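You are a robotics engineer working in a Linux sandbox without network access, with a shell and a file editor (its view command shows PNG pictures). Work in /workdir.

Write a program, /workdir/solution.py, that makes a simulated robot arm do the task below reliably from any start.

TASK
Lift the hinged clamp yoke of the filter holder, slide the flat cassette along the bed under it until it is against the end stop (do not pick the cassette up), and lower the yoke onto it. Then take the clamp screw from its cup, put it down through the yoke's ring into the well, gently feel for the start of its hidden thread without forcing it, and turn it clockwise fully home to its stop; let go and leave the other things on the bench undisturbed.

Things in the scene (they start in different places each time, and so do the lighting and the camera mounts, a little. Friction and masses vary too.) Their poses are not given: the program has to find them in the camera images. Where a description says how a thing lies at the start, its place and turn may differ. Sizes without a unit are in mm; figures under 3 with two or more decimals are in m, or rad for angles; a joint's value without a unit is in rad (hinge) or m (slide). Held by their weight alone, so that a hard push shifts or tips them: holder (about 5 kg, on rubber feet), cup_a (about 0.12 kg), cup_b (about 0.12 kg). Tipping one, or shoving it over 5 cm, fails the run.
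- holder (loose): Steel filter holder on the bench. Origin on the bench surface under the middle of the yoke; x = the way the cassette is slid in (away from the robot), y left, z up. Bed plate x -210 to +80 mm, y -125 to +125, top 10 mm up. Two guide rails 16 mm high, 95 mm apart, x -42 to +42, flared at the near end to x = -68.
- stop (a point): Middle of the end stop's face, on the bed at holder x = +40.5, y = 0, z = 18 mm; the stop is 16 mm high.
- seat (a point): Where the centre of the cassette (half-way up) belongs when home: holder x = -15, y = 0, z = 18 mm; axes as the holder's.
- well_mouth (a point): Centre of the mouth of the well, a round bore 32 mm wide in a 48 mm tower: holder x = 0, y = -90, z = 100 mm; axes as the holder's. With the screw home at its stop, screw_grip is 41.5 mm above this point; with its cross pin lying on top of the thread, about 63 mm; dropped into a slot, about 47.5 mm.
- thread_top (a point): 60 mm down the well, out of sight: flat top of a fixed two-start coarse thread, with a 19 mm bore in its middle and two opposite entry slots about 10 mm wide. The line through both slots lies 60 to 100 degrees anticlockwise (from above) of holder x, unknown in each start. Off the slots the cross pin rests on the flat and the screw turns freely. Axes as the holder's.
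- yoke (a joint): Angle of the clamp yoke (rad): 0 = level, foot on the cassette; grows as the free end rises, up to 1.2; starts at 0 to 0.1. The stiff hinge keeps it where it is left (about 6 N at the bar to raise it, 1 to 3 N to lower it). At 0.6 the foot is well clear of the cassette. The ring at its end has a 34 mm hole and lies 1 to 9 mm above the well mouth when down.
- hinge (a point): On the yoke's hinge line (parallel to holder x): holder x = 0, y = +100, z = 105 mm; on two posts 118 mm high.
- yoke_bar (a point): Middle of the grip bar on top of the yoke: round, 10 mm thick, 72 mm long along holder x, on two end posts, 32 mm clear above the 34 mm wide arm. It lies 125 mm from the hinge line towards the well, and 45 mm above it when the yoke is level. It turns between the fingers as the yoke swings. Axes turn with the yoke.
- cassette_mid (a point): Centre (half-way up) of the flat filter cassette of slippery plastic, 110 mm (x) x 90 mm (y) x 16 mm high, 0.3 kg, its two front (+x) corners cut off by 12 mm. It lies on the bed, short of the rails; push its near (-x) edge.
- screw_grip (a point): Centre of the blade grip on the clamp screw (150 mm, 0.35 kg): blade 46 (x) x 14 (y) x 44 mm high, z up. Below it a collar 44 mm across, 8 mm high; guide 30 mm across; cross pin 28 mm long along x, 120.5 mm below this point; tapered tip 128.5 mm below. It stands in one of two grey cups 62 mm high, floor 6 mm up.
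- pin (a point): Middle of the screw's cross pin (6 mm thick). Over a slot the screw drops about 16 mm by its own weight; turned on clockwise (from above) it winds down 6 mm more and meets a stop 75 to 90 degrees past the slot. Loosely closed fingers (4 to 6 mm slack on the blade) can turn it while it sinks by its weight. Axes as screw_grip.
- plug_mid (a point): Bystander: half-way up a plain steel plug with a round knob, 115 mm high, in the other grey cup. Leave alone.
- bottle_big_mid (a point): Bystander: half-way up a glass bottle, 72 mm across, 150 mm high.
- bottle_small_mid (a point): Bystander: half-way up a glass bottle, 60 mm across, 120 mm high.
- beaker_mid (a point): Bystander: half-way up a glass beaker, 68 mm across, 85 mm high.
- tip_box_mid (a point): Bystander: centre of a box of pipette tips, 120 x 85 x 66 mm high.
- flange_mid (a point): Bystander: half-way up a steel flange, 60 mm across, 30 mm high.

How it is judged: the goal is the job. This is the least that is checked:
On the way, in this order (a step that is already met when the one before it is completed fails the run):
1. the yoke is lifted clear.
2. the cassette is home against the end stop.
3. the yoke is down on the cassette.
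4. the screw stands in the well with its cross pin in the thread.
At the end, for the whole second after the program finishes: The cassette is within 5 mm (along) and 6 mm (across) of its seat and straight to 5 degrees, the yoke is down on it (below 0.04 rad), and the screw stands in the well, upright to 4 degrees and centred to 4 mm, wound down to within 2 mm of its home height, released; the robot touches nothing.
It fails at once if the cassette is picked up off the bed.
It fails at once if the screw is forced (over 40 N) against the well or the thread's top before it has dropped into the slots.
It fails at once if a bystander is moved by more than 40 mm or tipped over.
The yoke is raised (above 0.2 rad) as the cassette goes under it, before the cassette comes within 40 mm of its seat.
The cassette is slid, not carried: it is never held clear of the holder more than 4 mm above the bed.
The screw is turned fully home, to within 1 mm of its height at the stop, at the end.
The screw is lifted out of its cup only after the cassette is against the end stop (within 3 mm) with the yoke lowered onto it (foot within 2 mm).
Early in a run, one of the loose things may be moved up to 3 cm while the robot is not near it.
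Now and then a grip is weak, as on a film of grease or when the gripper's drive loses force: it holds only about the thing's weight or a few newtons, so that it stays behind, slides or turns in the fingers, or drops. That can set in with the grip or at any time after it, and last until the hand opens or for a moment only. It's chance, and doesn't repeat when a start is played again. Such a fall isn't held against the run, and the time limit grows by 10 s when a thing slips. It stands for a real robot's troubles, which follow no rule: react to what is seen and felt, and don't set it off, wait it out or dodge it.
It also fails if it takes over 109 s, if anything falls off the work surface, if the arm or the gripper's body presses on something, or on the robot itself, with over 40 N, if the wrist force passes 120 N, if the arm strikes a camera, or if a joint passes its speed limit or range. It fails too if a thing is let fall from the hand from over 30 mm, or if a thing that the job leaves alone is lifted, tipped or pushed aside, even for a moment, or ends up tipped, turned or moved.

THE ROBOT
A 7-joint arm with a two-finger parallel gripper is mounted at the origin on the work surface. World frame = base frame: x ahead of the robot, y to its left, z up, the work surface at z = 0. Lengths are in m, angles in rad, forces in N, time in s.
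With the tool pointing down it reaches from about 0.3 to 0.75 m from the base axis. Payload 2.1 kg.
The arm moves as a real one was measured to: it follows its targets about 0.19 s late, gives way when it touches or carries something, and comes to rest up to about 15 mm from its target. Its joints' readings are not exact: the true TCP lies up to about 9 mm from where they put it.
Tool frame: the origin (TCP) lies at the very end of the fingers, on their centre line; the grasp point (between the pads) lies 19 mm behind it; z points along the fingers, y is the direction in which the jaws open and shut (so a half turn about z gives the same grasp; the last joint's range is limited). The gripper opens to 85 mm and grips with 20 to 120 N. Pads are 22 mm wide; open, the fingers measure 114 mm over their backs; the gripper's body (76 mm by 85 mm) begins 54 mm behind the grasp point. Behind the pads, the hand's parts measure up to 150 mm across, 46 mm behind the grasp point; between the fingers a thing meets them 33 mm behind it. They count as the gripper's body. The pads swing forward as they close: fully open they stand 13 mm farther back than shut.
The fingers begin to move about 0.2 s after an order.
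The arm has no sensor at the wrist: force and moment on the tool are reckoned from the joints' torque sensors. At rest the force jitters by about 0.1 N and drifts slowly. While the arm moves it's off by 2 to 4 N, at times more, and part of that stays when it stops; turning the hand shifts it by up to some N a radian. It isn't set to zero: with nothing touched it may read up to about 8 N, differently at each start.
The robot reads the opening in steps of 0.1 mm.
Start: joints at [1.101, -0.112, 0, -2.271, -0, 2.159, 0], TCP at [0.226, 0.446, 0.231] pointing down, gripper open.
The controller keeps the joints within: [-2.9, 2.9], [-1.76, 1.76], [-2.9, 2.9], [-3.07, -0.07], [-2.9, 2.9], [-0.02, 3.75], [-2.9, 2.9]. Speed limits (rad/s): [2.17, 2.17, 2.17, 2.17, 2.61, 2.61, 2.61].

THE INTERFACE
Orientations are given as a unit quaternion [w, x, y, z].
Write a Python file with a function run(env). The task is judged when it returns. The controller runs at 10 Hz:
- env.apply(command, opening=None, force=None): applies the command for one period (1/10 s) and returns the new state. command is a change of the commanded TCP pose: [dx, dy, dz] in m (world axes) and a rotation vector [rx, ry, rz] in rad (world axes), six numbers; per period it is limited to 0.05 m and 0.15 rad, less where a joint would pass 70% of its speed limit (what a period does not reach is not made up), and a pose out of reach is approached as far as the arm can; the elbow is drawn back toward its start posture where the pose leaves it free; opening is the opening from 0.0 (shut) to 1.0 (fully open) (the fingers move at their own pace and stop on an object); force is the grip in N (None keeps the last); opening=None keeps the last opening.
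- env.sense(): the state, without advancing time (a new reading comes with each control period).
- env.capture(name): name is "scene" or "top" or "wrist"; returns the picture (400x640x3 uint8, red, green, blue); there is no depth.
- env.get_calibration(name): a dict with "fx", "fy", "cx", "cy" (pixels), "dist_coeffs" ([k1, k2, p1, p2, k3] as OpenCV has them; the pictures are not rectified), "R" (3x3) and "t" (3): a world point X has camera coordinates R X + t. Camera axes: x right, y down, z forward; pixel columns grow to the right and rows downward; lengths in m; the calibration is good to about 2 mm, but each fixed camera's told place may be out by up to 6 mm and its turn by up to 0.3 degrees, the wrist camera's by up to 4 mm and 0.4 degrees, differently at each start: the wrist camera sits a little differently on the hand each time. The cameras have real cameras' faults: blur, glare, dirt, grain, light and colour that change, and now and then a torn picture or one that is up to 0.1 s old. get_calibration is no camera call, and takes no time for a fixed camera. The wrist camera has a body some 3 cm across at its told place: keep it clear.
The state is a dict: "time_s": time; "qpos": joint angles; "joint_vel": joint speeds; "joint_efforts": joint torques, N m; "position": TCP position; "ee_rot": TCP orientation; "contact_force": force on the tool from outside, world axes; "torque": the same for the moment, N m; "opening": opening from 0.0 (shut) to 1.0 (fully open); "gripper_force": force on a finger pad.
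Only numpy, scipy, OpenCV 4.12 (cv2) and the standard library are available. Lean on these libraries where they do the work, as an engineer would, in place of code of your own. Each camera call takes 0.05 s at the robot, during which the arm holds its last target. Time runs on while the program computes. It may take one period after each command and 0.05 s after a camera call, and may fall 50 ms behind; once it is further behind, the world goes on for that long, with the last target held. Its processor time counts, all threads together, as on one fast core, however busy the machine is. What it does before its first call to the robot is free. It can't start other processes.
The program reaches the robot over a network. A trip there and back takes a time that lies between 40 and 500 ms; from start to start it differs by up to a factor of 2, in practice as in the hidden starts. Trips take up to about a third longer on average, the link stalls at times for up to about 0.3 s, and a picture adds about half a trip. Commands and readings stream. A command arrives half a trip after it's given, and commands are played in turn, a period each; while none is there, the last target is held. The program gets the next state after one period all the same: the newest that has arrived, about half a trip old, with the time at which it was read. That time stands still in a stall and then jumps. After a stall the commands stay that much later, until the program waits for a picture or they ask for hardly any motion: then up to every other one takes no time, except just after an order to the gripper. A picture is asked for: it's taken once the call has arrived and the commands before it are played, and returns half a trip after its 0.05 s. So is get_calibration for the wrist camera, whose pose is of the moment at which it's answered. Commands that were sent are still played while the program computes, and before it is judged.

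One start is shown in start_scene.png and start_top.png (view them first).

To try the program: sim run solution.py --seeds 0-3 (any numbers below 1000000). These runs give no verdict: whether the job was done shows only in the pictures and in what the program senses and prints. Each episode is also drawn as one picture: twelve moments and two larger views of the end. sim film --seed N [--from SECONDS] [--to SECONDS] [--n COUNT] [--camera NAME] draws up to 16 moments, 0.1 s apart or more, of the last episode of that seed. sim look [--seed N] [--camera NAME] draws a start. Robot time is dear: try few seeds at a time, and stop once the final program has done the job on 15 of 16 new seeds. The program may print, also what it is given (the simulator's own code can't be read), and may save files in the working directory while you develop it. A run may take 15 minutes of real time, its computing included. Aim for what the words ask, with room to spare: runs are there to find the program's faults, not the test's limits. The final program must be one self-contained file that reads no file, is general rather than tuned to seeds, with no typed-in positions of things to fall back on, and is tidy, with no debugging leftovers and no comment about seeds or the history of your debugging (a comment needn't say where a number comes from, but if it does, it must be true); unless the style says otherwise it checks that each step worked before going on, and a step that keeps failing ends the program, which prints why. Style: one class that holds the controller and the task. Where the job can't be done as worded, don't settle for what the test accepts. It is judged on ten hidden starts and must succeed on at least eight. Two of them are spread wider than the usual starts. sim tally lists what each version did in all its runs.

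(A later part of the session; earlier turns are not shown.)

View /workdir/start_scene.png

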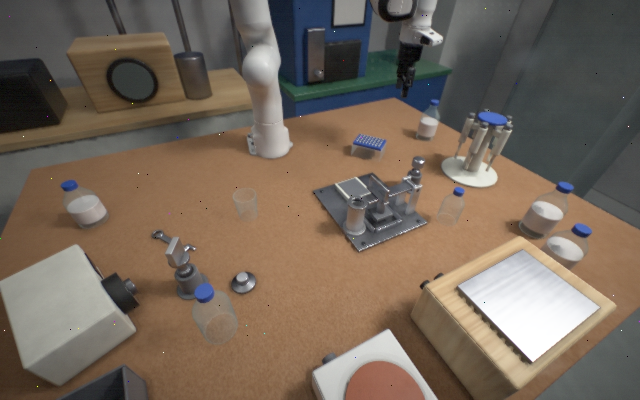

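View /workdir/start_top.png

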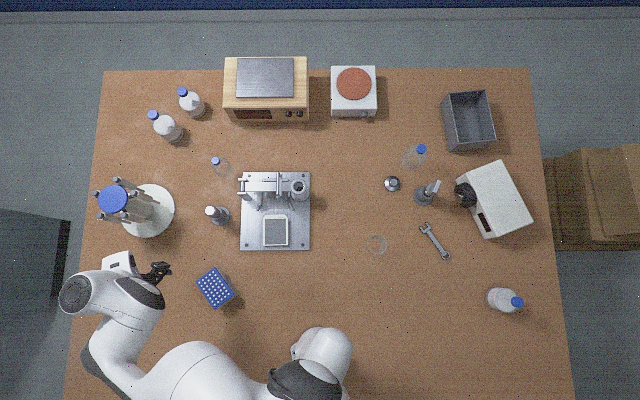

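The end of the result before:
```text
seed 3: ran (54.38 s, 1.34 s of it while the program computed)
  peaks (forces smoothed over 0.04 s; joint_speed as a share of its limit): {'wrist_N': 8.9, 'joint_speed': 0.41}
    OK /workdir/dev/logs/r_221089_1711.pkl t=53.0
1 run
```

```bash
cd /workdir; python3 dev/show.py '' 'fits(L);phases(L);pics(L);trace(L,5,54,3)'; ls pics
```

View /workdir/dev/a.png

```text
  0.4 0 calibrate_wrist_camera<run [ 0.8 -1.6 -3.1 -0.4  0.  -0.6] [78]
  5.0 3 look_at_holder<raise_yoke [   8.2   -4.7    3.3  -29.2  -15.9   38.     7.  -133.    -5.8  -74.6] [81 73 92  0]
  6.8 4 look_at_holder<raise_yoke [   0.8    0.4   -0.1    3.4   -1.1   -2.4    6.5 -133.    -5.8  -74.6] [74 76 86  0]
 14.1 5 look_at_holder<inspect_yoke [  -3.5    1.2   -0.9    2.5    6.9    5.6  733.4 -133.    -5.8  -74.6] [70 56 90  0]
 17.9 6 look_at_holder<slide_cassette [   2.3   -5.3   -0.     0.1    0.    -9.4  733.4 -134.   -14.   -72.5] [78  0 71  0]
 26.1 7 look_at_holder<slide_cassette [ -1.2   3.7   2.6  -0.3   2.4   5.9 744.6 -15.7   2.1  -5.6] [72 59 91  0]
 33.1 8 look_at_holder<inspect_yoke [ -0.2   0.4  -3.2   0.   -2.   -4.1   0.1 -15.7   2.1  -5.6] [78 71 88  0]
 36.5 9 look_at_cup<find_screw [  3.2  -1.1  -0.2 -18.9  -4.8 334.2   0.6   0.7] [75 77  0]
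 38.0 10 look_at_cup<pick_screw [ -0.2  -0.8  -0.2 -21.   -0.7  -7.    1.2   0.9] [71 68  0]
raise_yoke@1.4 slide_cassette@14.3 lower_yoke@26.3 pick_screw@33.3
 5.63 [-53.3 -21.8 238.9] -1 e [-3.3  7.  -2.1] [ 1.7  1.1 -0.8] F [ 0.9 -1.  -0.4] Mz -0.04 gap 40.0 gf 0 move<raise_yoke
 5.92 [-15.  -24.4 197.3] -0 e [ 3.3  1.7 -0.9] [ 0.3 -0.5  0.1] F [-1.2 -1.1  0. ] Mz -0.05 gap 40.0 gf 0 move<raise_yoke
 6.22 [-10.  -24.7 191.9] -0 e [-2.2  2.   0.9] [ 0.1 -0.3 -0.2] F [-0.1 -1.3  0.7] Mz -0.06 gap 40.0 gf 0 settle<raise_yoke
 6.52 [-10.  -24.7 191.9] -0 e [-3.8  1.  -3.6] [-0.1  0.7 -0.4] F [ 0.9 -0.7  1.5] Mz -0.03 gap 40.0 gf 0 settle<raise_yoke
 7.32 [ -0.4 -24.7 170.4] 0 e [-2.   0.6 -2.1] [ 0.   0.5 -0.3] F [-0.1 -0.8  1.3] Mz -0.06 gap 40.0 gf 0 move<swing_yoke<raise_yoke
 7.61 [  0.  -24.7 138.5] -0 e [-2.2  0.7  2.5] [-0.  -0.1 -0.2] F [ 1.2 -1.5  2.3] Mz -0.04 gap 40.0 gf 0 move<swing_yoke<raise_yoke
 7.91 [  0.  -24.7 136.8] -0 e [-1.  -0.2  0.1] [-0.2  0.  -0.1] F [ 1.6 -2.2  0.2] Mz -0.08 gap 40.0 gf 0 settle<swing_yoke<raise_yoke
 8.22 [  0.  -24.7 136.8] -0 e [-2.2 -0.4 -1.3] [-0.2  0.6 -0.2] F [ 1.1 -1.9  0.2] Mz -0.06 gap 40.0 gf 0 set_gap<swing_yoke<raise_yok
 8.52 [  0.  -24.7 136.8] -0 e [-2.1  0.5 -1.6] [ 0.   0.6 -0.1] F [ 1.1 -1.9 -0.1] Mz -0.08 gap 38.6 gf 0 set_gap<swing_yoke<raise_yok
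 8.82 [  0.  -24.7 136.8] -0 e [-2.2 -1.3 -1.6] [ 0.1  0.5 -0.2] F [ 1.5 -1.  -0.4] Mz 0.07 gap 8.7 gf 29 set_gap<swing_yoke<raise_yok
 9.11 [  0.  -23.4 140.1] -0 e [-2.2 -1.3 -1.6] [ 0.2  0.5 -0.2] F [ 0.8 -0.5  0.4] Mz 0.11 gap 8.7 gf 29 swing_yoke<raise_yoke
 9.43 [  0.  -16.7 154.5] -0 e [-1.9 -1.4 -1.8] [ 0.1  0.5 -0. ] F [-0.8 -3.4 -5. ] Mz 0.02 gap 8.7 gf 29 swing_yoke<raise_yoke
 9.72 [  0.   -3.7 174. ] -0 e [-2.  -0.8 -0.6] [-0.   0.5  0.1] F [ 0.8 -6.4 -5.8] Mz -0.05 gap 8.6 gf 29 swing_yoke<raise_yoke
10.00 [  0.   13.9 192.2] -0 e [-2.1 -1.7 -1.5] [0.1 0.6 0.1] F [ 0.6 -6.  -5.3] Mz -0.02 gap 8.6 gf 29 swing_yoke<raise_yoke
10.28 [  0.   31.4 204.8] -0 e [-2.4 -3.2 -2.2] [0.2 0.6 0.1] F [-0.6 -8.4 -3.8] Mz -0.08 gap 8.6 gf 29 swing_yoke<raise_yoke
10.62 [  0.   42.  210.5] -0 e [-2.5 -1.3  0.5] [0.1 0.5 0.1] F [-0.2 -9.5 -1.8] Mz -0.09 gap 8.6 gf 29 swing_yoke<raise_yoke
10.93 [ -0.   42.8 210.9] -0 e [-2.6 -2.6  0.5] [0.1 0.4 0.1] F [-1.1 -7.7 -0.3] Mz -0.04 gap 8.6 gf 29 hold<swing_yoke<raise_yoke
11.22 [ -0.   42.8 210.9] -0 e [-2.6 -4.  -0.1] [0.1 0.3 0.1] F [-1.5 -8.5 -1.3] Mz -0.07 gap 8.6 gf 29 move<swing_yoke<raise_yoke
11.51 [ -0.   42.8 210.9] -0 e [-2.6 -4.3 -0.1] [0.1 0.3 0.1] F [-1.4 -5.2 -1.2] Mz -0.07 gap 8.6 gf 29 set_gap<swing_yoke<raise_yok
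11.81 [ -0.   42.8 210.9] -0 e [-2.6 -4.3 -0.1] [0.1 0.3 0.1] F [-1.4 -4.8 -1. ] Mz -0.08 gap 8.6 gf 29 set_gap<swing_yoke<raise_yok
12.12 [ -0.   42.8 210.9] -0 e [-2.5 -2.5 -0.1] [0.1 0.3 0.3] F [ 1.8 -1.8 -0.9] Mz -0.05 gap 32.0 gf 0 set_gap<swing_yoke<raise_yok
12.43 [ -0.   42.8 242.1] -0 e [-2.5 -2.4 -0.1] [0.1 0.3 0.3] F [ 1.8 -2.1 -0.9] Mz -0.08 gap 32.0 gf 0 move<inspect_yoke<raise_yoke
12.69 [-20.8  33.5 270.2] -0 e [ 0.1 -1.7 -7. ] [0.1 0.2 0.3] F [-0.6 -1.7 -0.8] Mz -0.07 gap 32.0 gf 0 move<inspect_yoke<raise_yoke
12.99 [-35.   27.2 279.9] -0 e [ 4.9  2.3 -3.9] [0.2 0.  0.2] F [ 1.2  0.3 -1.1] Mz 0.01 gap 32.0 gf 0 move<inspect_yoke<raise_yoke
13.32 [-35.   27.2 279.9] -0 e [7.3 2.2 1.7] [ 0.2 -0.2 -0.2] F [ 1.3 -0.9 -0.3] Mz 0.00 gap 32.0 gf 0 settle<inspect_yoke<raise_yo
13.61 [-35.   27.2 279.9] -0 e [3.8 1.6 1.5] [ 0.3 -0.1 -0.3] F [ 3.2 -0.2 -1.2] Mz 0.02 gap 32.0 gf 0 settle<inspect_yoke<raise_yo
14.34 [-37.4  25.4 279.7] -0 e [-0.6  0.6 -0.8] [-0.   0.1 -0. ] F [2.4 0.2 0. ] Mz 0.03 gap 32.0 gf 0 move<slide_cassette
14.63 [-99.5  14.4 269.2] -0 e [-3.3  0.  -1.7] [ 0.   0.3 -0. ] F [ 0.8 -0.2 -0.9] Mz -0.01 gap 43.9 gf 0 move<slide_cassette
14.93 [-179.5    0.2  255.3] -0 e [ 0.6 -2.2 -3.9] [-0.   0.9 -0.1] F [ 3.3 -0.6 -0.1] Mz 0.00 gap 44.0 gf 0 move<slide_cassette
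15.25 [-213.    -5.8  201.1] -0 e [ 0.5 -4.4 -0.9] [ 0.1  1.4 -0.3] F [ 1.7 -0.9  0. ] Mz 0.01 gap 44.0 gf 0 move<slide_cassette
15.55 [-213.    -5.8  117.3] -0 e [12.6  0.8 14. ] [-0.   0.2 -0.4] F [ 0.8 -1.7  2.2] Mz -0.03 gap 44.0 gf 0 move<slide_cassette
15.82 [-213.    -5.8   65.7] -0 e [ 2.4 -1.5 27.6] [-0.4 -1.1 -0.8] F [ 1.9 -3.   1.2] Mz -0.12 gap 44.0 gf 0 move<slide_cassette
16.16 [-213.    -5.8   64.8] -0 e [-1.4 -3.6 13.8] [-0.7 -0.9 -0.8] F [ 1.8 -1.3  0.5] Mz -0.05 gap 44.0 gf 0 settle<slide_cassette
16.46 [-213.    -5.8   64.8] -0 e [-5.6 -3.4 -3.1] [-0.6  0.4 -0.7] F [ 0.6 -1.9  1.4] Mz -0.07 gap 44.0 gf 0 settle<slide_cassette
16.75 [-213.    -5.8   64.8] -0 e [-2.1 -3.5 -1.2] [-0.6  0.1 -0.5] F [-1.1 -1.6 -0.9] Mz -0.10 gap 44.0 gf 0 settle<slide_cassette
17.06 [-213.    -5.8   64.8] -0 e [ 2.1 -2.8  1.1] [-0.  -0.3 -0. ] F [ 0.8 -0.3  0.1] Mz -0.01 gap 44.0 gf 0 settle<slide_cassette
17.36 [-213.    -5.8   64.8] -0 e [ 3.2 -0.9  1.7] [ 0.2 -0.4  0.2] F [ 0.8 -0.6  1. ] Mz -0.01 gap 44.0 gf 0 settle<slide_cassette
18.07 [-214.5   -4.6   53.1] -0 e [2.3 2.7 1.1] [ 0.2 -0.2  0.7] F [ 2.3 -1.3  0.7] Mz -0.02 gap 44.0 gf 0 move<slide_cassette
18.36 [-212.4  -10.6   20.7] -2 e [2.  2.6 0.5] [ 0.2 -0.2  0.4] F [ 3.3 -1.4  2.5] Mz -0.03 gap 44.0 gf 0 move<slide_cassette
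18.64 [-212.   -11.6   14.8] -2 e [0.6 3.1 6.1] [ 0.  -0.5  0.5] F [ 2.6 -0.2  0.1] Mz 0.01 gap 44.0 gf 0 settle<slide_cassette
18.97 [-212.   -11.6   14.8] -2 e [-3.5  2.7  0.7] [0.  0.5 0.7] F [ 2.  -1.3  0.8] Mz -0.05 gap 44.0 gf 0 settle<slide_cassette
19.27 [-212.   -11.6   14.8] -2 e [-2.6  2.2  1.1] [-0.   0.4  0.6] F [ 0.8 -1.6  1.6] Mz -0.07 gap 44.0 gf 0 settle<slide_cassette
19.55 [-212.   -11.6   14.8] -2 e [1.2 0.4 1.8] [ 0.1 -0.  -0. ] F [ 0.8 -1.7  0.2] Mz -0.06 gap 44.0 gf 0 settle<slide_cassette
19.86 [-203.1  -11.6   14.8] -2 e [ 1.9 -0.5  0.7] [ 0.  -0.1 -0.2] F [ 1.6 -0.6  1.1] Mz -0.01 gap 44.0 gf 0 slide_cassette
20.17 [-190.9   -9.7   14.8] -2 e [ 3.5 -0.3  1.3] [-0.  -0.5 -0.1] F [ 0.1 -1.6  0.6] Mz -0.07 gap 44.0 gf 0 slide_cassette
20.46 [-176.1   -2.8   14.8] -0 e [ 3.2 -0.8  1.5] [-0.  -0.6 -0.1] F [-0.9 -1.4 -2.6] Mz -0.07 gap 44.0 gf 1 slide_cassette
20.77 [-159.7    0.    14.8] -0 e [ 4.9 -0.5  1.6] [-0.1 -0.7 -0.2] F [-1.6 -2.7 -0.9] Mz -0.14 gap 44.0 gf 1 slide_cassette
21.06 [-142.6    0.    14.8] 0 e [ 3.9 -1.3  1.4] [-0.  -0.6 -0.6] F [-0.9 -1.5 -1.1] Mz -0.07 gap 44.0 gf 1 slide_cassette
21.37 [-125.7    0.    14.8] 0 e [-3.4 -3.3  0.5] [ 0.   0.1 -0.6] F [-4.9 -3.6  2.3] Mz -0.17 gap 44.0 gf 3 slide_cassette
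21.67 [-109.7    0.    14.8] -0 e [ 1.  -2.2  2.4] [-0.  -0.5 -0.5] F [-0.6 -1.3 -0.2] Mz -0.08 gap 44.0 gf 1 slide_cassette
21.94 [-95.7   0.   14.8] 0 e [ 1.9 -2.   2.1] [-0.1 -0.3 -0.5] F [-1.8 -2.3  1.3] Mz -0.15 gap 44.0 gf 1 slide_cassette
22.25 [-84.5   0.   14.8] 0 e [ 0.8 -2.3  1.9] [-0.1  0.1 -0.5] F [-0.8 -1.2 -0.1] Mz -0.05 gap 44.0 gf 1 slide_cassette
22.57 [-79.    0.   14.8] 0 e [ 2.3 -2.3  1.8] [-0.  -0.4 -0.4] F [-1.6 -1.1  0.9] Mz -0.06 gap 44.0 gf 1 hold<slide_cassette
22.87 [-79.    0.   14.8] 0 e [ 1.5 -2.5  2.3] [-0.  -0.6 -0.3] F [-6.1 -0.3  1.1] Mz 0.02 gap 44.0 gf 3 hold<slide_cassette
23.16 [-79.    0.   14.8] 0 e [ 1.5 -2.4  2.3] [-0.  -0.6 -0.3] F [-5.4 -0.2  1.4] Mz 0.03 gap 44.0 gf 3 hold<slide_cassette
23.45 [-93.6   0.   20.2] 0 e [ 1.4 -2.5  2.2] [-0.  -0.6 -0.3] F [-4.7 -0.2  1.5] Mz 0.03 gap 44.0 gf 3 move<slide_cassette
23.77 [-107.7    0.    47.8] -0 e [-0.4 -1.6 -0.7] [ 0.1 -0.1 -0.3] F [ 1.6 -1.2  1. ] Mz -0.05 gap 32.0 gf 0 move<slide_cassette
24.02 [-113.4    0.   122.3] -0 e [ 5.9  0.2 -5.6] [ 0.2  0.3 -0.2] F [ 1.9 -0.6 -1. ] Mz -0.01 gap 32.0 gf 0 move<slide_cassette
24.35 [-120.     0.   209.6] -0 e [ 4.2  2.7 -2. ] [0.7 1.1 0.2] F [ 2.2 -0.9 -0.9] Mz -0.02 gap 32.0 gf 0 move<slide_cassette
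24.67 [-95.9   7.1 269.2] -0 e [ 4.1  5.4 10. ] [1.1 0.8 0.6] F [ 1.2 -0.8 -0.5] Mz -0.02 gap 32.0 gf 0 move<slide_cassette
24.97 [-42.9  20.3 276.9] -0 e [ 3.3  4.7 11.2] [0.8 0.1 0.6] F [ 0.5 -1.1  0.3] Mz -0.05 gap 32.0 gf 0 move<slide_cassette
25.25 [-35.   22.3 277.1] 0 e [-8.4  2.4 10.2] [ 0.4 -1.   0.5] F [ 1.2 -0.6  0.6] Mz -0.02 gap 32.0 gf 0 settle<slide_cassette
25.56 [-35.   22.3 277.1] 0 e [-0.7  1.2 -3.3] [ 0.8 -0.4  0.4] F [ 1.5 -0.7 -0.6] Mz -0.02 gap 32.0 gf 0 settle<slide_cassette
26.30 [-30.3  20.8 271.3] -0 e [0.2 0.2 1.2] [ 0.  -0.2  0. ] F [ 1.  -0.  -1.6] Mz 0.00 gap 32.0 gf 0 move<swing_yoke<lower_yoke
26.62 [ -3.5  36.6 245.5] -0 e [ 1.5  1.1 -0.6] [-0. -0. -0.] F [ 1.2 -1.1  1. ] Mz -0.01 gap 32.0 gf 0 move<swing_yoke<lower_yoke
26.92 [  0.   38.6 211.2] -0 e [-1.1  1.1 -0.9] [-0.1 -0.2 -0.1] F [ 1.9 -0.8  1.5] Mz -0.03 gap 32.0 gf 0 move<swing_yoke<lower_yoke
27.23 [  0.   38.6 208.8] -0 e [-0.9 -0.7 -5.8] [-0.   0.2 -0.2] F [ 1.3 -1.3  1.1] Mz -0.06 gap 32.0 gf 0 settle<swing_yoke<lower_yoke
27.50 [  0.   38.6 208.8] -0 e [-1.  -1.3 -1. ] [ 0.   0.6 -0.3] F [ 0.4 -1.5  0.2] Mz -0.04 gap 32.0 gf 0 settle<swing_yoke<lower_yoke
27.82 [  0.   38.6 208.8] -0 e [-1.  -0.9 -1.1] [-0.   0.6 -0.2] F [ 0.5 -2.5 -0.4] Mz -0.08 gap 32.0 gf 0 set_gap<swing_yoke<lower_yok
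28.12 [  0.   38.6 208.8] -0 e [-1.  -0.9 -1.1] [-0.   0.6 -0.2] F [-0.1 -2.1 -1. ] Mz -0.06 gap 8.6 gf 29 set_gap<swing_yoke<lower_yok
28.43 [  0.   35.5 207.1] -0 e [-1.1 -0.9 -1.2] [-0.1  0.6 -0.2] F [ 0.1 -2.4 -0.2] Mz -0.06 gap 8.6 gf 29 swing_yoke<lower_yoke
28.68 [  0.   22.1 198.6] -0 e [-1.1 -1.6 -1.4] [-0.1  0.5 -0.1] F [1.1 2.1 0.6] Mz 0.02 gap 8.6 gf 29 swing_yoke<lower_yoke
29.02 [  0.    4.4 183.2] -0 e [-1.  -3.8 -2.7] [-0.3  0.3 -0.1] F [2.8 3.2 1.4] Mz 0.01 gap 8.6 gf 29 swing_yoke<lower_yoke
29.29 [  0.  -11.4 163.3] -0 e [-0.8 -1.1 -0.4] [-0.4  0.2 -0.1] F [0.1 3.2 1.9] Mz 0.03 gap 8.6 gf 29 swing_yoke<lower_yoke
29.62 [  0.  -21.7 144.4] -0 e [-0.7 -3.2 -2.8] [-0.4  0.2 -0.1] F [3.5 2.8 3.5] Mz 0.06 gap 8.6 gf 29 swing_yoke<lower_yoke
29.93 [  0.  -26.  133.1] -0 e [-0.7 -2.2 -2.9] [-0.5  0.2 -0.1] F [2.4 0.2 4.2] Mz 0.00 gap 8.6 gf 30 swing_yoke<lower_yoke
30.23 [  0.  -26.3 132.2] -0 e [-0.6 -0.9 -0.6] [-0.5  0.3 -0. ] F [-0.6  1.5  8.4] Mz -0.01 gap 8.6 gf 31 hold<swing_yoke<lower_yoke
30.52 [  0.  -25.6 134.1] -0 e [-0.6  0.2  2.8] [-0.5  0.3 -0. ] F [-0.5  1.7  8.1] Mz -0.02 gap 8.6 gf 31 move<swing_yoke<lower_yoke
30.82 [  0. -25. 136.] -0 e [-0.5  0.2  3. ] [-0.5  0.3 -0. ] F [1.  0.8 1.7] Mz 0.01 gap 8.6 gf 30 set_gap<swing_yoke<lower_yok
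31.10 [  0. -25. 136.] -0 e [-0.5 -1.1 -0.7] [-0.5  0.3 -0. ] F [1.  0.5 1.3] Mz -0.02 gap 8.6 gf 30 set_gap<swing_yoke<lower_yok
31.40 [  0.  -25.  141.2] -0 e [-0.5 -1.1 -0.7] [-0.5  0.3 -0. ] F [ 1.4 -1.2  1.3] Mz -0.03 gap 32.0 gf 0 move<inspect_yoke<lower_yoke
31.73 [ -2.1 -25.  179.4] -0 e [ 0.2 -0.8  1.1] [-0.4  0.1 -0.1] F [ 1.9 -1.5  0.1] Mz -0.04 gap 32.0 gf 0 move<inspect_yoke<lower_yoke
32.00 [-31.3 -25.  202.5] -0 e [ 1.1 -0.5 -1.5] [-0.2  0.2 -0.1] F [ 3.  -0.1 -0.5] Mz 0.02 gap 32.0 gf 0 move<inspect_yoke<lower_yoke
32.32 [-35. -25. 205.] -0 e [4.5 0.  3.4] [-0.2  0.   0. ] F [ 1.7 -1.8  0. ] Mz -0.06 gap 32.0 gf 0 settle<inspect_yoke<lower_yo
32.62 [-35. -25. 205.] -0 e [4.7 0.4 2.2] [-0.2 -0.1 -0. ] F [ 1.5 -2.  -0.4] Mz -0.08 gap 32.0 gf 0 settle<inspect_yoke<lower_yo
33.29 [-34.7 -25.5 208.2] 0 e [-0.6  0.2 -0.6] [-0.1  0.3 -0. ] F [2.8 0.  0.5] Mz 0.03 gap 32.0 gf 0 set_gap<find_screw<pick_scre
33.57 [-34.6 -13.  209.3] 5 e [-0.8  0.3 -0.2] [-0.1  0.3  0. ] F [ 2.5 -1.2  0.3] Mz -0.03 gap 35.6 gf 0 move<find_screw<pick_screw
33.87 [-34.5  20.4 212.2] 18 e [-0.4  0.  -0.1] [-0.   0.1  1. ] F [ 1.6 -1.8 -0.7] Mz -0.04 gap 45.0 gf 0 move<find_screw<pick_screw
34.17 [-34.3  67.8 216.3] 36 e [1.4 3.2 0.1] [ 0.  -0.1  1.4] F [ 2.1 -1.3 -0.5] Mz -0.04 gap 45.0 gf 0 move<find_screw<pick_screw
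34.48 [-34.1 122.8 221.1] 57 e [2.6 7.2 0.2] [ 0.2 -0.5  1.4] F [ 2.  -0.3 -1.4] Mz -0.02 gap 45.0 gf 0 move<find_screw<pick_screw
34.79 [-33.9 178.7 225.9] 78 e [-0.8 11.1 -1.6] [ 0.5 -0.7  2.2] F [ 2.4 -0.7 -0.1] Mz -0.09 gap 45.0 gf 0 move<find_screw<pick_screw
35.09 [-33.7 229.  230.3] 97 e [-2.5 11.   4.1] [ 0.8 -1.   1.9] F [ 1.1 -1.4  1. ] Mz -0.07 gap 45.0 gf 0 move<find_screw<pick_screw
35.39 [-33.5 266.9 233.6] 111 e [-2.5 10.8  1.8] [ 1.4 -0.6  1.3] F [-1.  -0.3  0.3] Mz 0.05 gap 45.0 gf 0 move<find_screw<pick_screw
35.69 [-33.5 285.9 235.2] 118 e [-3.5  8.4  1.4] [ 1.5 -0.2  0.5] F [ 0.7 -0.   2.4] Mz -0.01 gap 45.0 gf 0 move<find_screw<pick_screw
35.99 [-33.5 286.9 235.3] 119 e [-2.6  3.   0.6] [ 0.9 -0.2 -0.3] F [ 0.1 -0.3 -0.3] Mz 0.01 gap 45.0 gf 0 settle<find_screw<pick_screw
36.67 [-33.9 288.5 230.4] 121 e [-1.2 -0.5  0.2] [ 0.3 -0.1 -0.8] F [-0.2  0.7  0.5] Mz 0.02 gap 45.0 gf 0 move<pick_screw
36.95 [-37.8 302.3 189.4] 135 e [-1.3  0.2 -1.7] [ 0.1 -0.   0.6] F [0.4 0.  1.4] Mz -0.03 gap 45.0 gf 0 move<pick_screw
37.27 [-38.7 305.4 180.2] 138 e [-0.5  1.3 -4.4] [ 0.4 -0.1  1.2] F [ 0.4 -0.4  1.1] Mz 0.01 gap 45.0 gf 0 settle<pick_screw
37.58 [-38.7 305.4 180.2] 138 e [-0.8 -0.2 -1.3] [ 0.3  0.3 -1.3] F [0.6 0.8 0.4] Mz -0.04 gap 45.0 gf 0 settle<pick_screw
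38.23 [-45.3 309.  169.2] 138 e [-0.6 -0.7 -1.7] [-0.   0.2 -0.9] F [-0.9 -0.7  0.7] Mz 0.04 gap 45.0 gf 0 move<pick_screw
38.52 [-47.2 310.6 135.4] 138 e [-0.1  1.4 -4.7] [ 0.2 -0.4 -0.5] F [ 0.  -1.2  1.8] Mz 0.04 gap 45.0 gf 0 move<pick_screw
38.81 [-47.  310.8 120.4] 138 e [ 0.4 -2.6 -2.3] [-0.3 -0.2  0. ] F [-1.4  0.1  2.1] Mz 0.04 gap 45.0 gf 0 settle<pick_screw
39.12 [-47.  310.8 120.4] 138 e [-2.4 -4.6 -0.6] [-0.4  0.4 -0.1] F [0.6 0.7 1.4] Mz -0.04 gap 45.0 gf 0 settle<pick_screw
39.42 [-47.  310.8 120.4] 138 e [-2.6 -4.4 -0.8] [-0.6  0.4 -0. ] F [0.9 1.  2.4] Mz -0.05 gap 45.0 gf 0 settle<pick_screw
39.73 [-47.  310.8 120.4] 138 e [-0.9 -1.2  0.5] [-0.   0.1 -0.3] F [-0.6 -1.4  1.7] Mz 0.06 gap 45.0 gf 0 settle<pick_screw
40.02 [-47.  310.8 120.4] 138 e [0.2 0.6 1.5] [ 0.2 -0.1 -0.2] F [-2.  -1.5  1. ] Mz 0.11 gap 45.0 gf 0 set_gap<pick_screw
40.32 [-47.  310.8 120.4] 138 e [ 0.8 -0.1  1.5] [ 0.  -0.2 -0. ] F [-1.8 -0.3 -0.1] Mz 0.08 gap 42.6 gf 0 set_gap<pick_screw
40.62 [-47.  310.8 120.4] 138 e [ 0.9 -0.3  1.5] [-0.1 -0.3  0. ] F [-2.3 -0.9  2. ] Mz 0.07 gap 13.1 gf 78 set_gap<pick_screw
41.21 [-47.  310.8 138.5] 138 e [0.9 0.1 1.7] [-0.1 -0.3  0. ] F [-2.1 -1.4 -2.5] Mz 0.07 gap 13.1 gf 78 move<pick_screw
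41.48 [-47.  310.8 173.2] 138 e [ 1.5  0.7 -1.1] [ 0.2 -0.  -0. ] F [-1.1 -0.2 -5. ] Mz 0.02 gap 13.0 gf 78 move<pick_screw
41.78 [-47.  310.8 195. ] 138 e [2.9 1.3 1. ] [ 0.2  0.  -0. ] F [-0.7 -0.3 -4.4] Mz 0.03 gap 13.0 gf 78 move<pick_screw
42.10 [-47.  310.8 214.9] 138 e [2.  0.7 1.2] [ 0.2 -0.2 -0. ] F [ 0.3 -0.9 -5.3] Mz 0.00 gap 13.0 gf 78 move<pick_screw
42.40 [-47.  310.8 274.7] 138 e [ 0.6 -0.7  1.8] [-0.   0.1 -0.1] F [ 0.4  2.9 -6.7] Mz -0.08 gap 13.0 gf 78 move<pick_screw
42.70 [-47.  310.8 295.4] 138 e [ 1.2 -0.4  2. ] [-0.1  0.3 -0. ] F [-0.6 -0.4 -4.7] Mz 0.03 gap 13.0 gf 78 move<pick_screw
43.01 [-47.  310.8 295.4] 138 e [1.4 0.  3. ] [ 0.3 -0.6 -0. ] F [-0.8 -0.1 -4.4] Mz 0.03 gap 13.0 gf 78 settle<pick_screw
43.30 [-47.  310.8 295.4] 138 e [ 1.7 -0.8  1.5] [ 0.3 -0.5 -0.1] F [-0.7  0.9 -2.4] Mz 0.01 gap 13.0 gf 78 settle<pick_screw
43.92 [-44.2 286.9 295.4] 136 e [ 0.  -1.3 -1.9] [-0.   0.  -0.1] F [-1.3  1.2 -2.9] Mz 0.02 gap 13.0 gf 78 move<pick_screw
44.23 [-37.  225.6 295.3] 131 e [ 2.7 -6.3 -2.7] [-0.2  0.1 -0.7] F [-0.9  2.7 -3.7] Mz -0.01 gap 13.0 gf 78 move<pick_screw
44.52 [-27.3 142.8 295.2] 125 e [  5.4 -14.3  -2.3] [-0.4  0.3 -1.1] F [-0.8  1.9 -3.1] Mz -0.00 gap 13.0 gf 78 move<pick_screw
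44.82 [-16.9  54.2 295.1] 119 e [  4.7 -18.7  -1.4] [-0.3  0.5 -1.2] F [-1.2  1.2 -3.5] Mz 0.02 gap 13.0 gf 78 move<pick_screw
45.12 [ -7.7 -24.3 291. ] 113 e [  1.  -16.9  -1. ] [-0.1  0.3 -1. ] F [ 1.   1.3 -4. ] Mz -0.06 gap 13.0 gf 78 move<pick_screw
45.42 [ -1.5 -77.  247.4] 109 e [ -7.3 -10.8  -2.4] [ 0.1  0.  -0.6] F [-0.3  1.2 -3.4] Mz -0.02 gap 13.0 gf 78 move<pick_screw
45.71 [  0. -90. 235.] 108 e [-6.7 -3.5 -2.6] [ 0.2 -0.2 -0.3] F [-0.8 -0.2 -2.3] Mz 0.01 gap 13.0 gf 78 move<pick_screw
46.02 [  0. -90. 235.] 108 e [-7.  -1.2 -6.6] [-0.   0.7 -0.2] F [-0.1 -0.6 -4.7] Mz -0.00 gap 13.0 gf 78 settle<pick_screw
46.32 [  0. -90. 235.] 108 e [-3.3  1.7 -3.6] [0.  0.3 0.1] F [-0.6 -0.  -4.2] Mz 0.03 gap 13.0 gf 78 settle<pick_screw
46.62 [  0. -90. 235.] 108 e [-0.7  2.  -1.1] [ 0.2 -0.1  0.2] F [ 0.  -0.1 -4. ] Mz -0.00 gap 13.0 gf 78 settle<pick_screw
46.92 [  0. -90. 235.] 108 e [1.4 0.9 1.4] [ 0.3 -0.4  0.1] F [ 0.2 -0.1 -4.3] Mz -0.02 gap 13.0 gf 78 settle<pick_screw
47.23 [  0. -90. 235.] 108 e [1.4 0.2 1.6] [ 0.1 -0.3  0. ] F [ 0.4  0.8 -4.5] Mz -0.01 gap 13.0 gf 78 settle<pick_screw
47.52 [  0. -90. 235.] 108 e [0.8 0.1 1.2] [-0.  -0.2 -0. ] F [-0.   0.3 -4.3] Mz 0.00 gap 13.0 gf 78 settle<pick_screw
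47.82 [  0. -90. 235.] 108 e [0.5 0.2 0.9] [ 0.1 -0.1  0. ] F [ 0.1 -0.  -4. ] Mz -0.01 gap 13.0 gf 78 settle<pick_screw
48.12 [  0. -90. 235.] 108 e [0.5 0.4 0.7] [ 0.2 -0.1  0. ] F [ 0.3  0.2 -4.1] Mz -0.01 gap 13.0 gf 78 settle<pick_screw
48.42 [  0. -90. 235.] 108 e [ 0.3 -0.5  0.6] [-0.1 -0.  -0. ] F [ 1.4  1.3 -3.6] Mz -0.05 gap 13.0 gf 78 settle<pick_screw
48.72 [  0. -90. 235.] 108 e [ 0.3 -0.3  0.5] [-0.1 -0.  -0. ] F [ 0.4  1.9 -3.3] Mz -0.02 gap 13.0 gf 78 settle<pick_screw
49.60 [ -7.9 -65.8 243.5] 108 e [0.4 0.3 0.4] [ 0. -0. -0.] F [ 1.   0.7 -3. ] Mz -0.04 gap 13.0 gf 78 move<pick_screw
49.90 [ -9.3 -61.5 245. ] 108 e [ 2.   1.9 -2.1] [ 0.1  0.4 -0.1] F [ 0.9 -1.3 -4.1] Mz -0.03 gap 13.0 gf 78 settle<pick_screw
50.20 [ -9.3 -61.5 245. ] 108 e [ 4.8 -0.3 -1. ] [0.2 0.1 0.3] F [-0.  -0.9 -4.6] Mz 0.01 gap 13.0 gf 78 settle<pick_screw
50.49 [ -9.3 -61.5 245. ] 108 e [ 4.2 -0.2 -1.7] [0.2 0.2 0.3] F [ 0.4 -0.5 -4.2] Mz -0.00 gap 13.0 gf 78 settle<pick_screw
50.79 [ -9.3 -61.5 245. ] 108 e [-0.3 -0.2 -1.9] [ 0.1  0.4 -0.1] F [ 1.2  1.1 -3.6] Mz -0.07 gap 13.0 gf 78 settle<pick_screw
51.11 [ -9.3 -61.5 245. ] 108 e [-3.   0.1 -0.3] [ 0.   0.3 -0.2] F [ 1.4  0.4 -3.4] Mz -0.05 gap 13.0 gf 78 settle<pick_screw
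51.37 [ -9.3 -61.5 245. ] 108 e [-2.7  0.7  0.3] [ 0.   0.2 -0.1] F [ 1.   0.4 -4.7] Mz -0.05 gap 13.0 gf 78 settle<pick_screw
51.69 [ -9.3 -61.5 245. ] 108 e [-1.8  0.7  0.6] [-0.   0.  -0.1] F [-0.4  0.2 -5.2] Mz 0.01 gap 13.0 gf 78 settle<pick_screw
52.01 [ -9.3 -61.5 245. ] 108 e [-1.7  0.5  0.7] [ 0.  -0.  -0.1] F [-0.2  0.8 -5.2] Mz 0.01 gap 13.0 gf 78 settle<pick_screw
52.31 [ -9.3 -61.5 245. ] 108 e [-1.7  0.6  0.6] [ 0.  -0.  -0.1] F [-0.1  0.9 -5.2] Mz 0.00 gap 13.0 gf 78 settle<pick_screw
52.59 [ -9.3 -61.5 245. ] 108 e [-1.7  0.7  0.6] [ 0.  -0.  -0.1] F [-0.5  0.8 -5.1] Mz 0.01 gap 13.0 gf 78 settle<pick_screw
film_14_0.png
film_14_3.png
film_15_3.png
film_16_3.png
film_17_3.png
look_1.png
look_2.png
look_3.png
look_4.png
```

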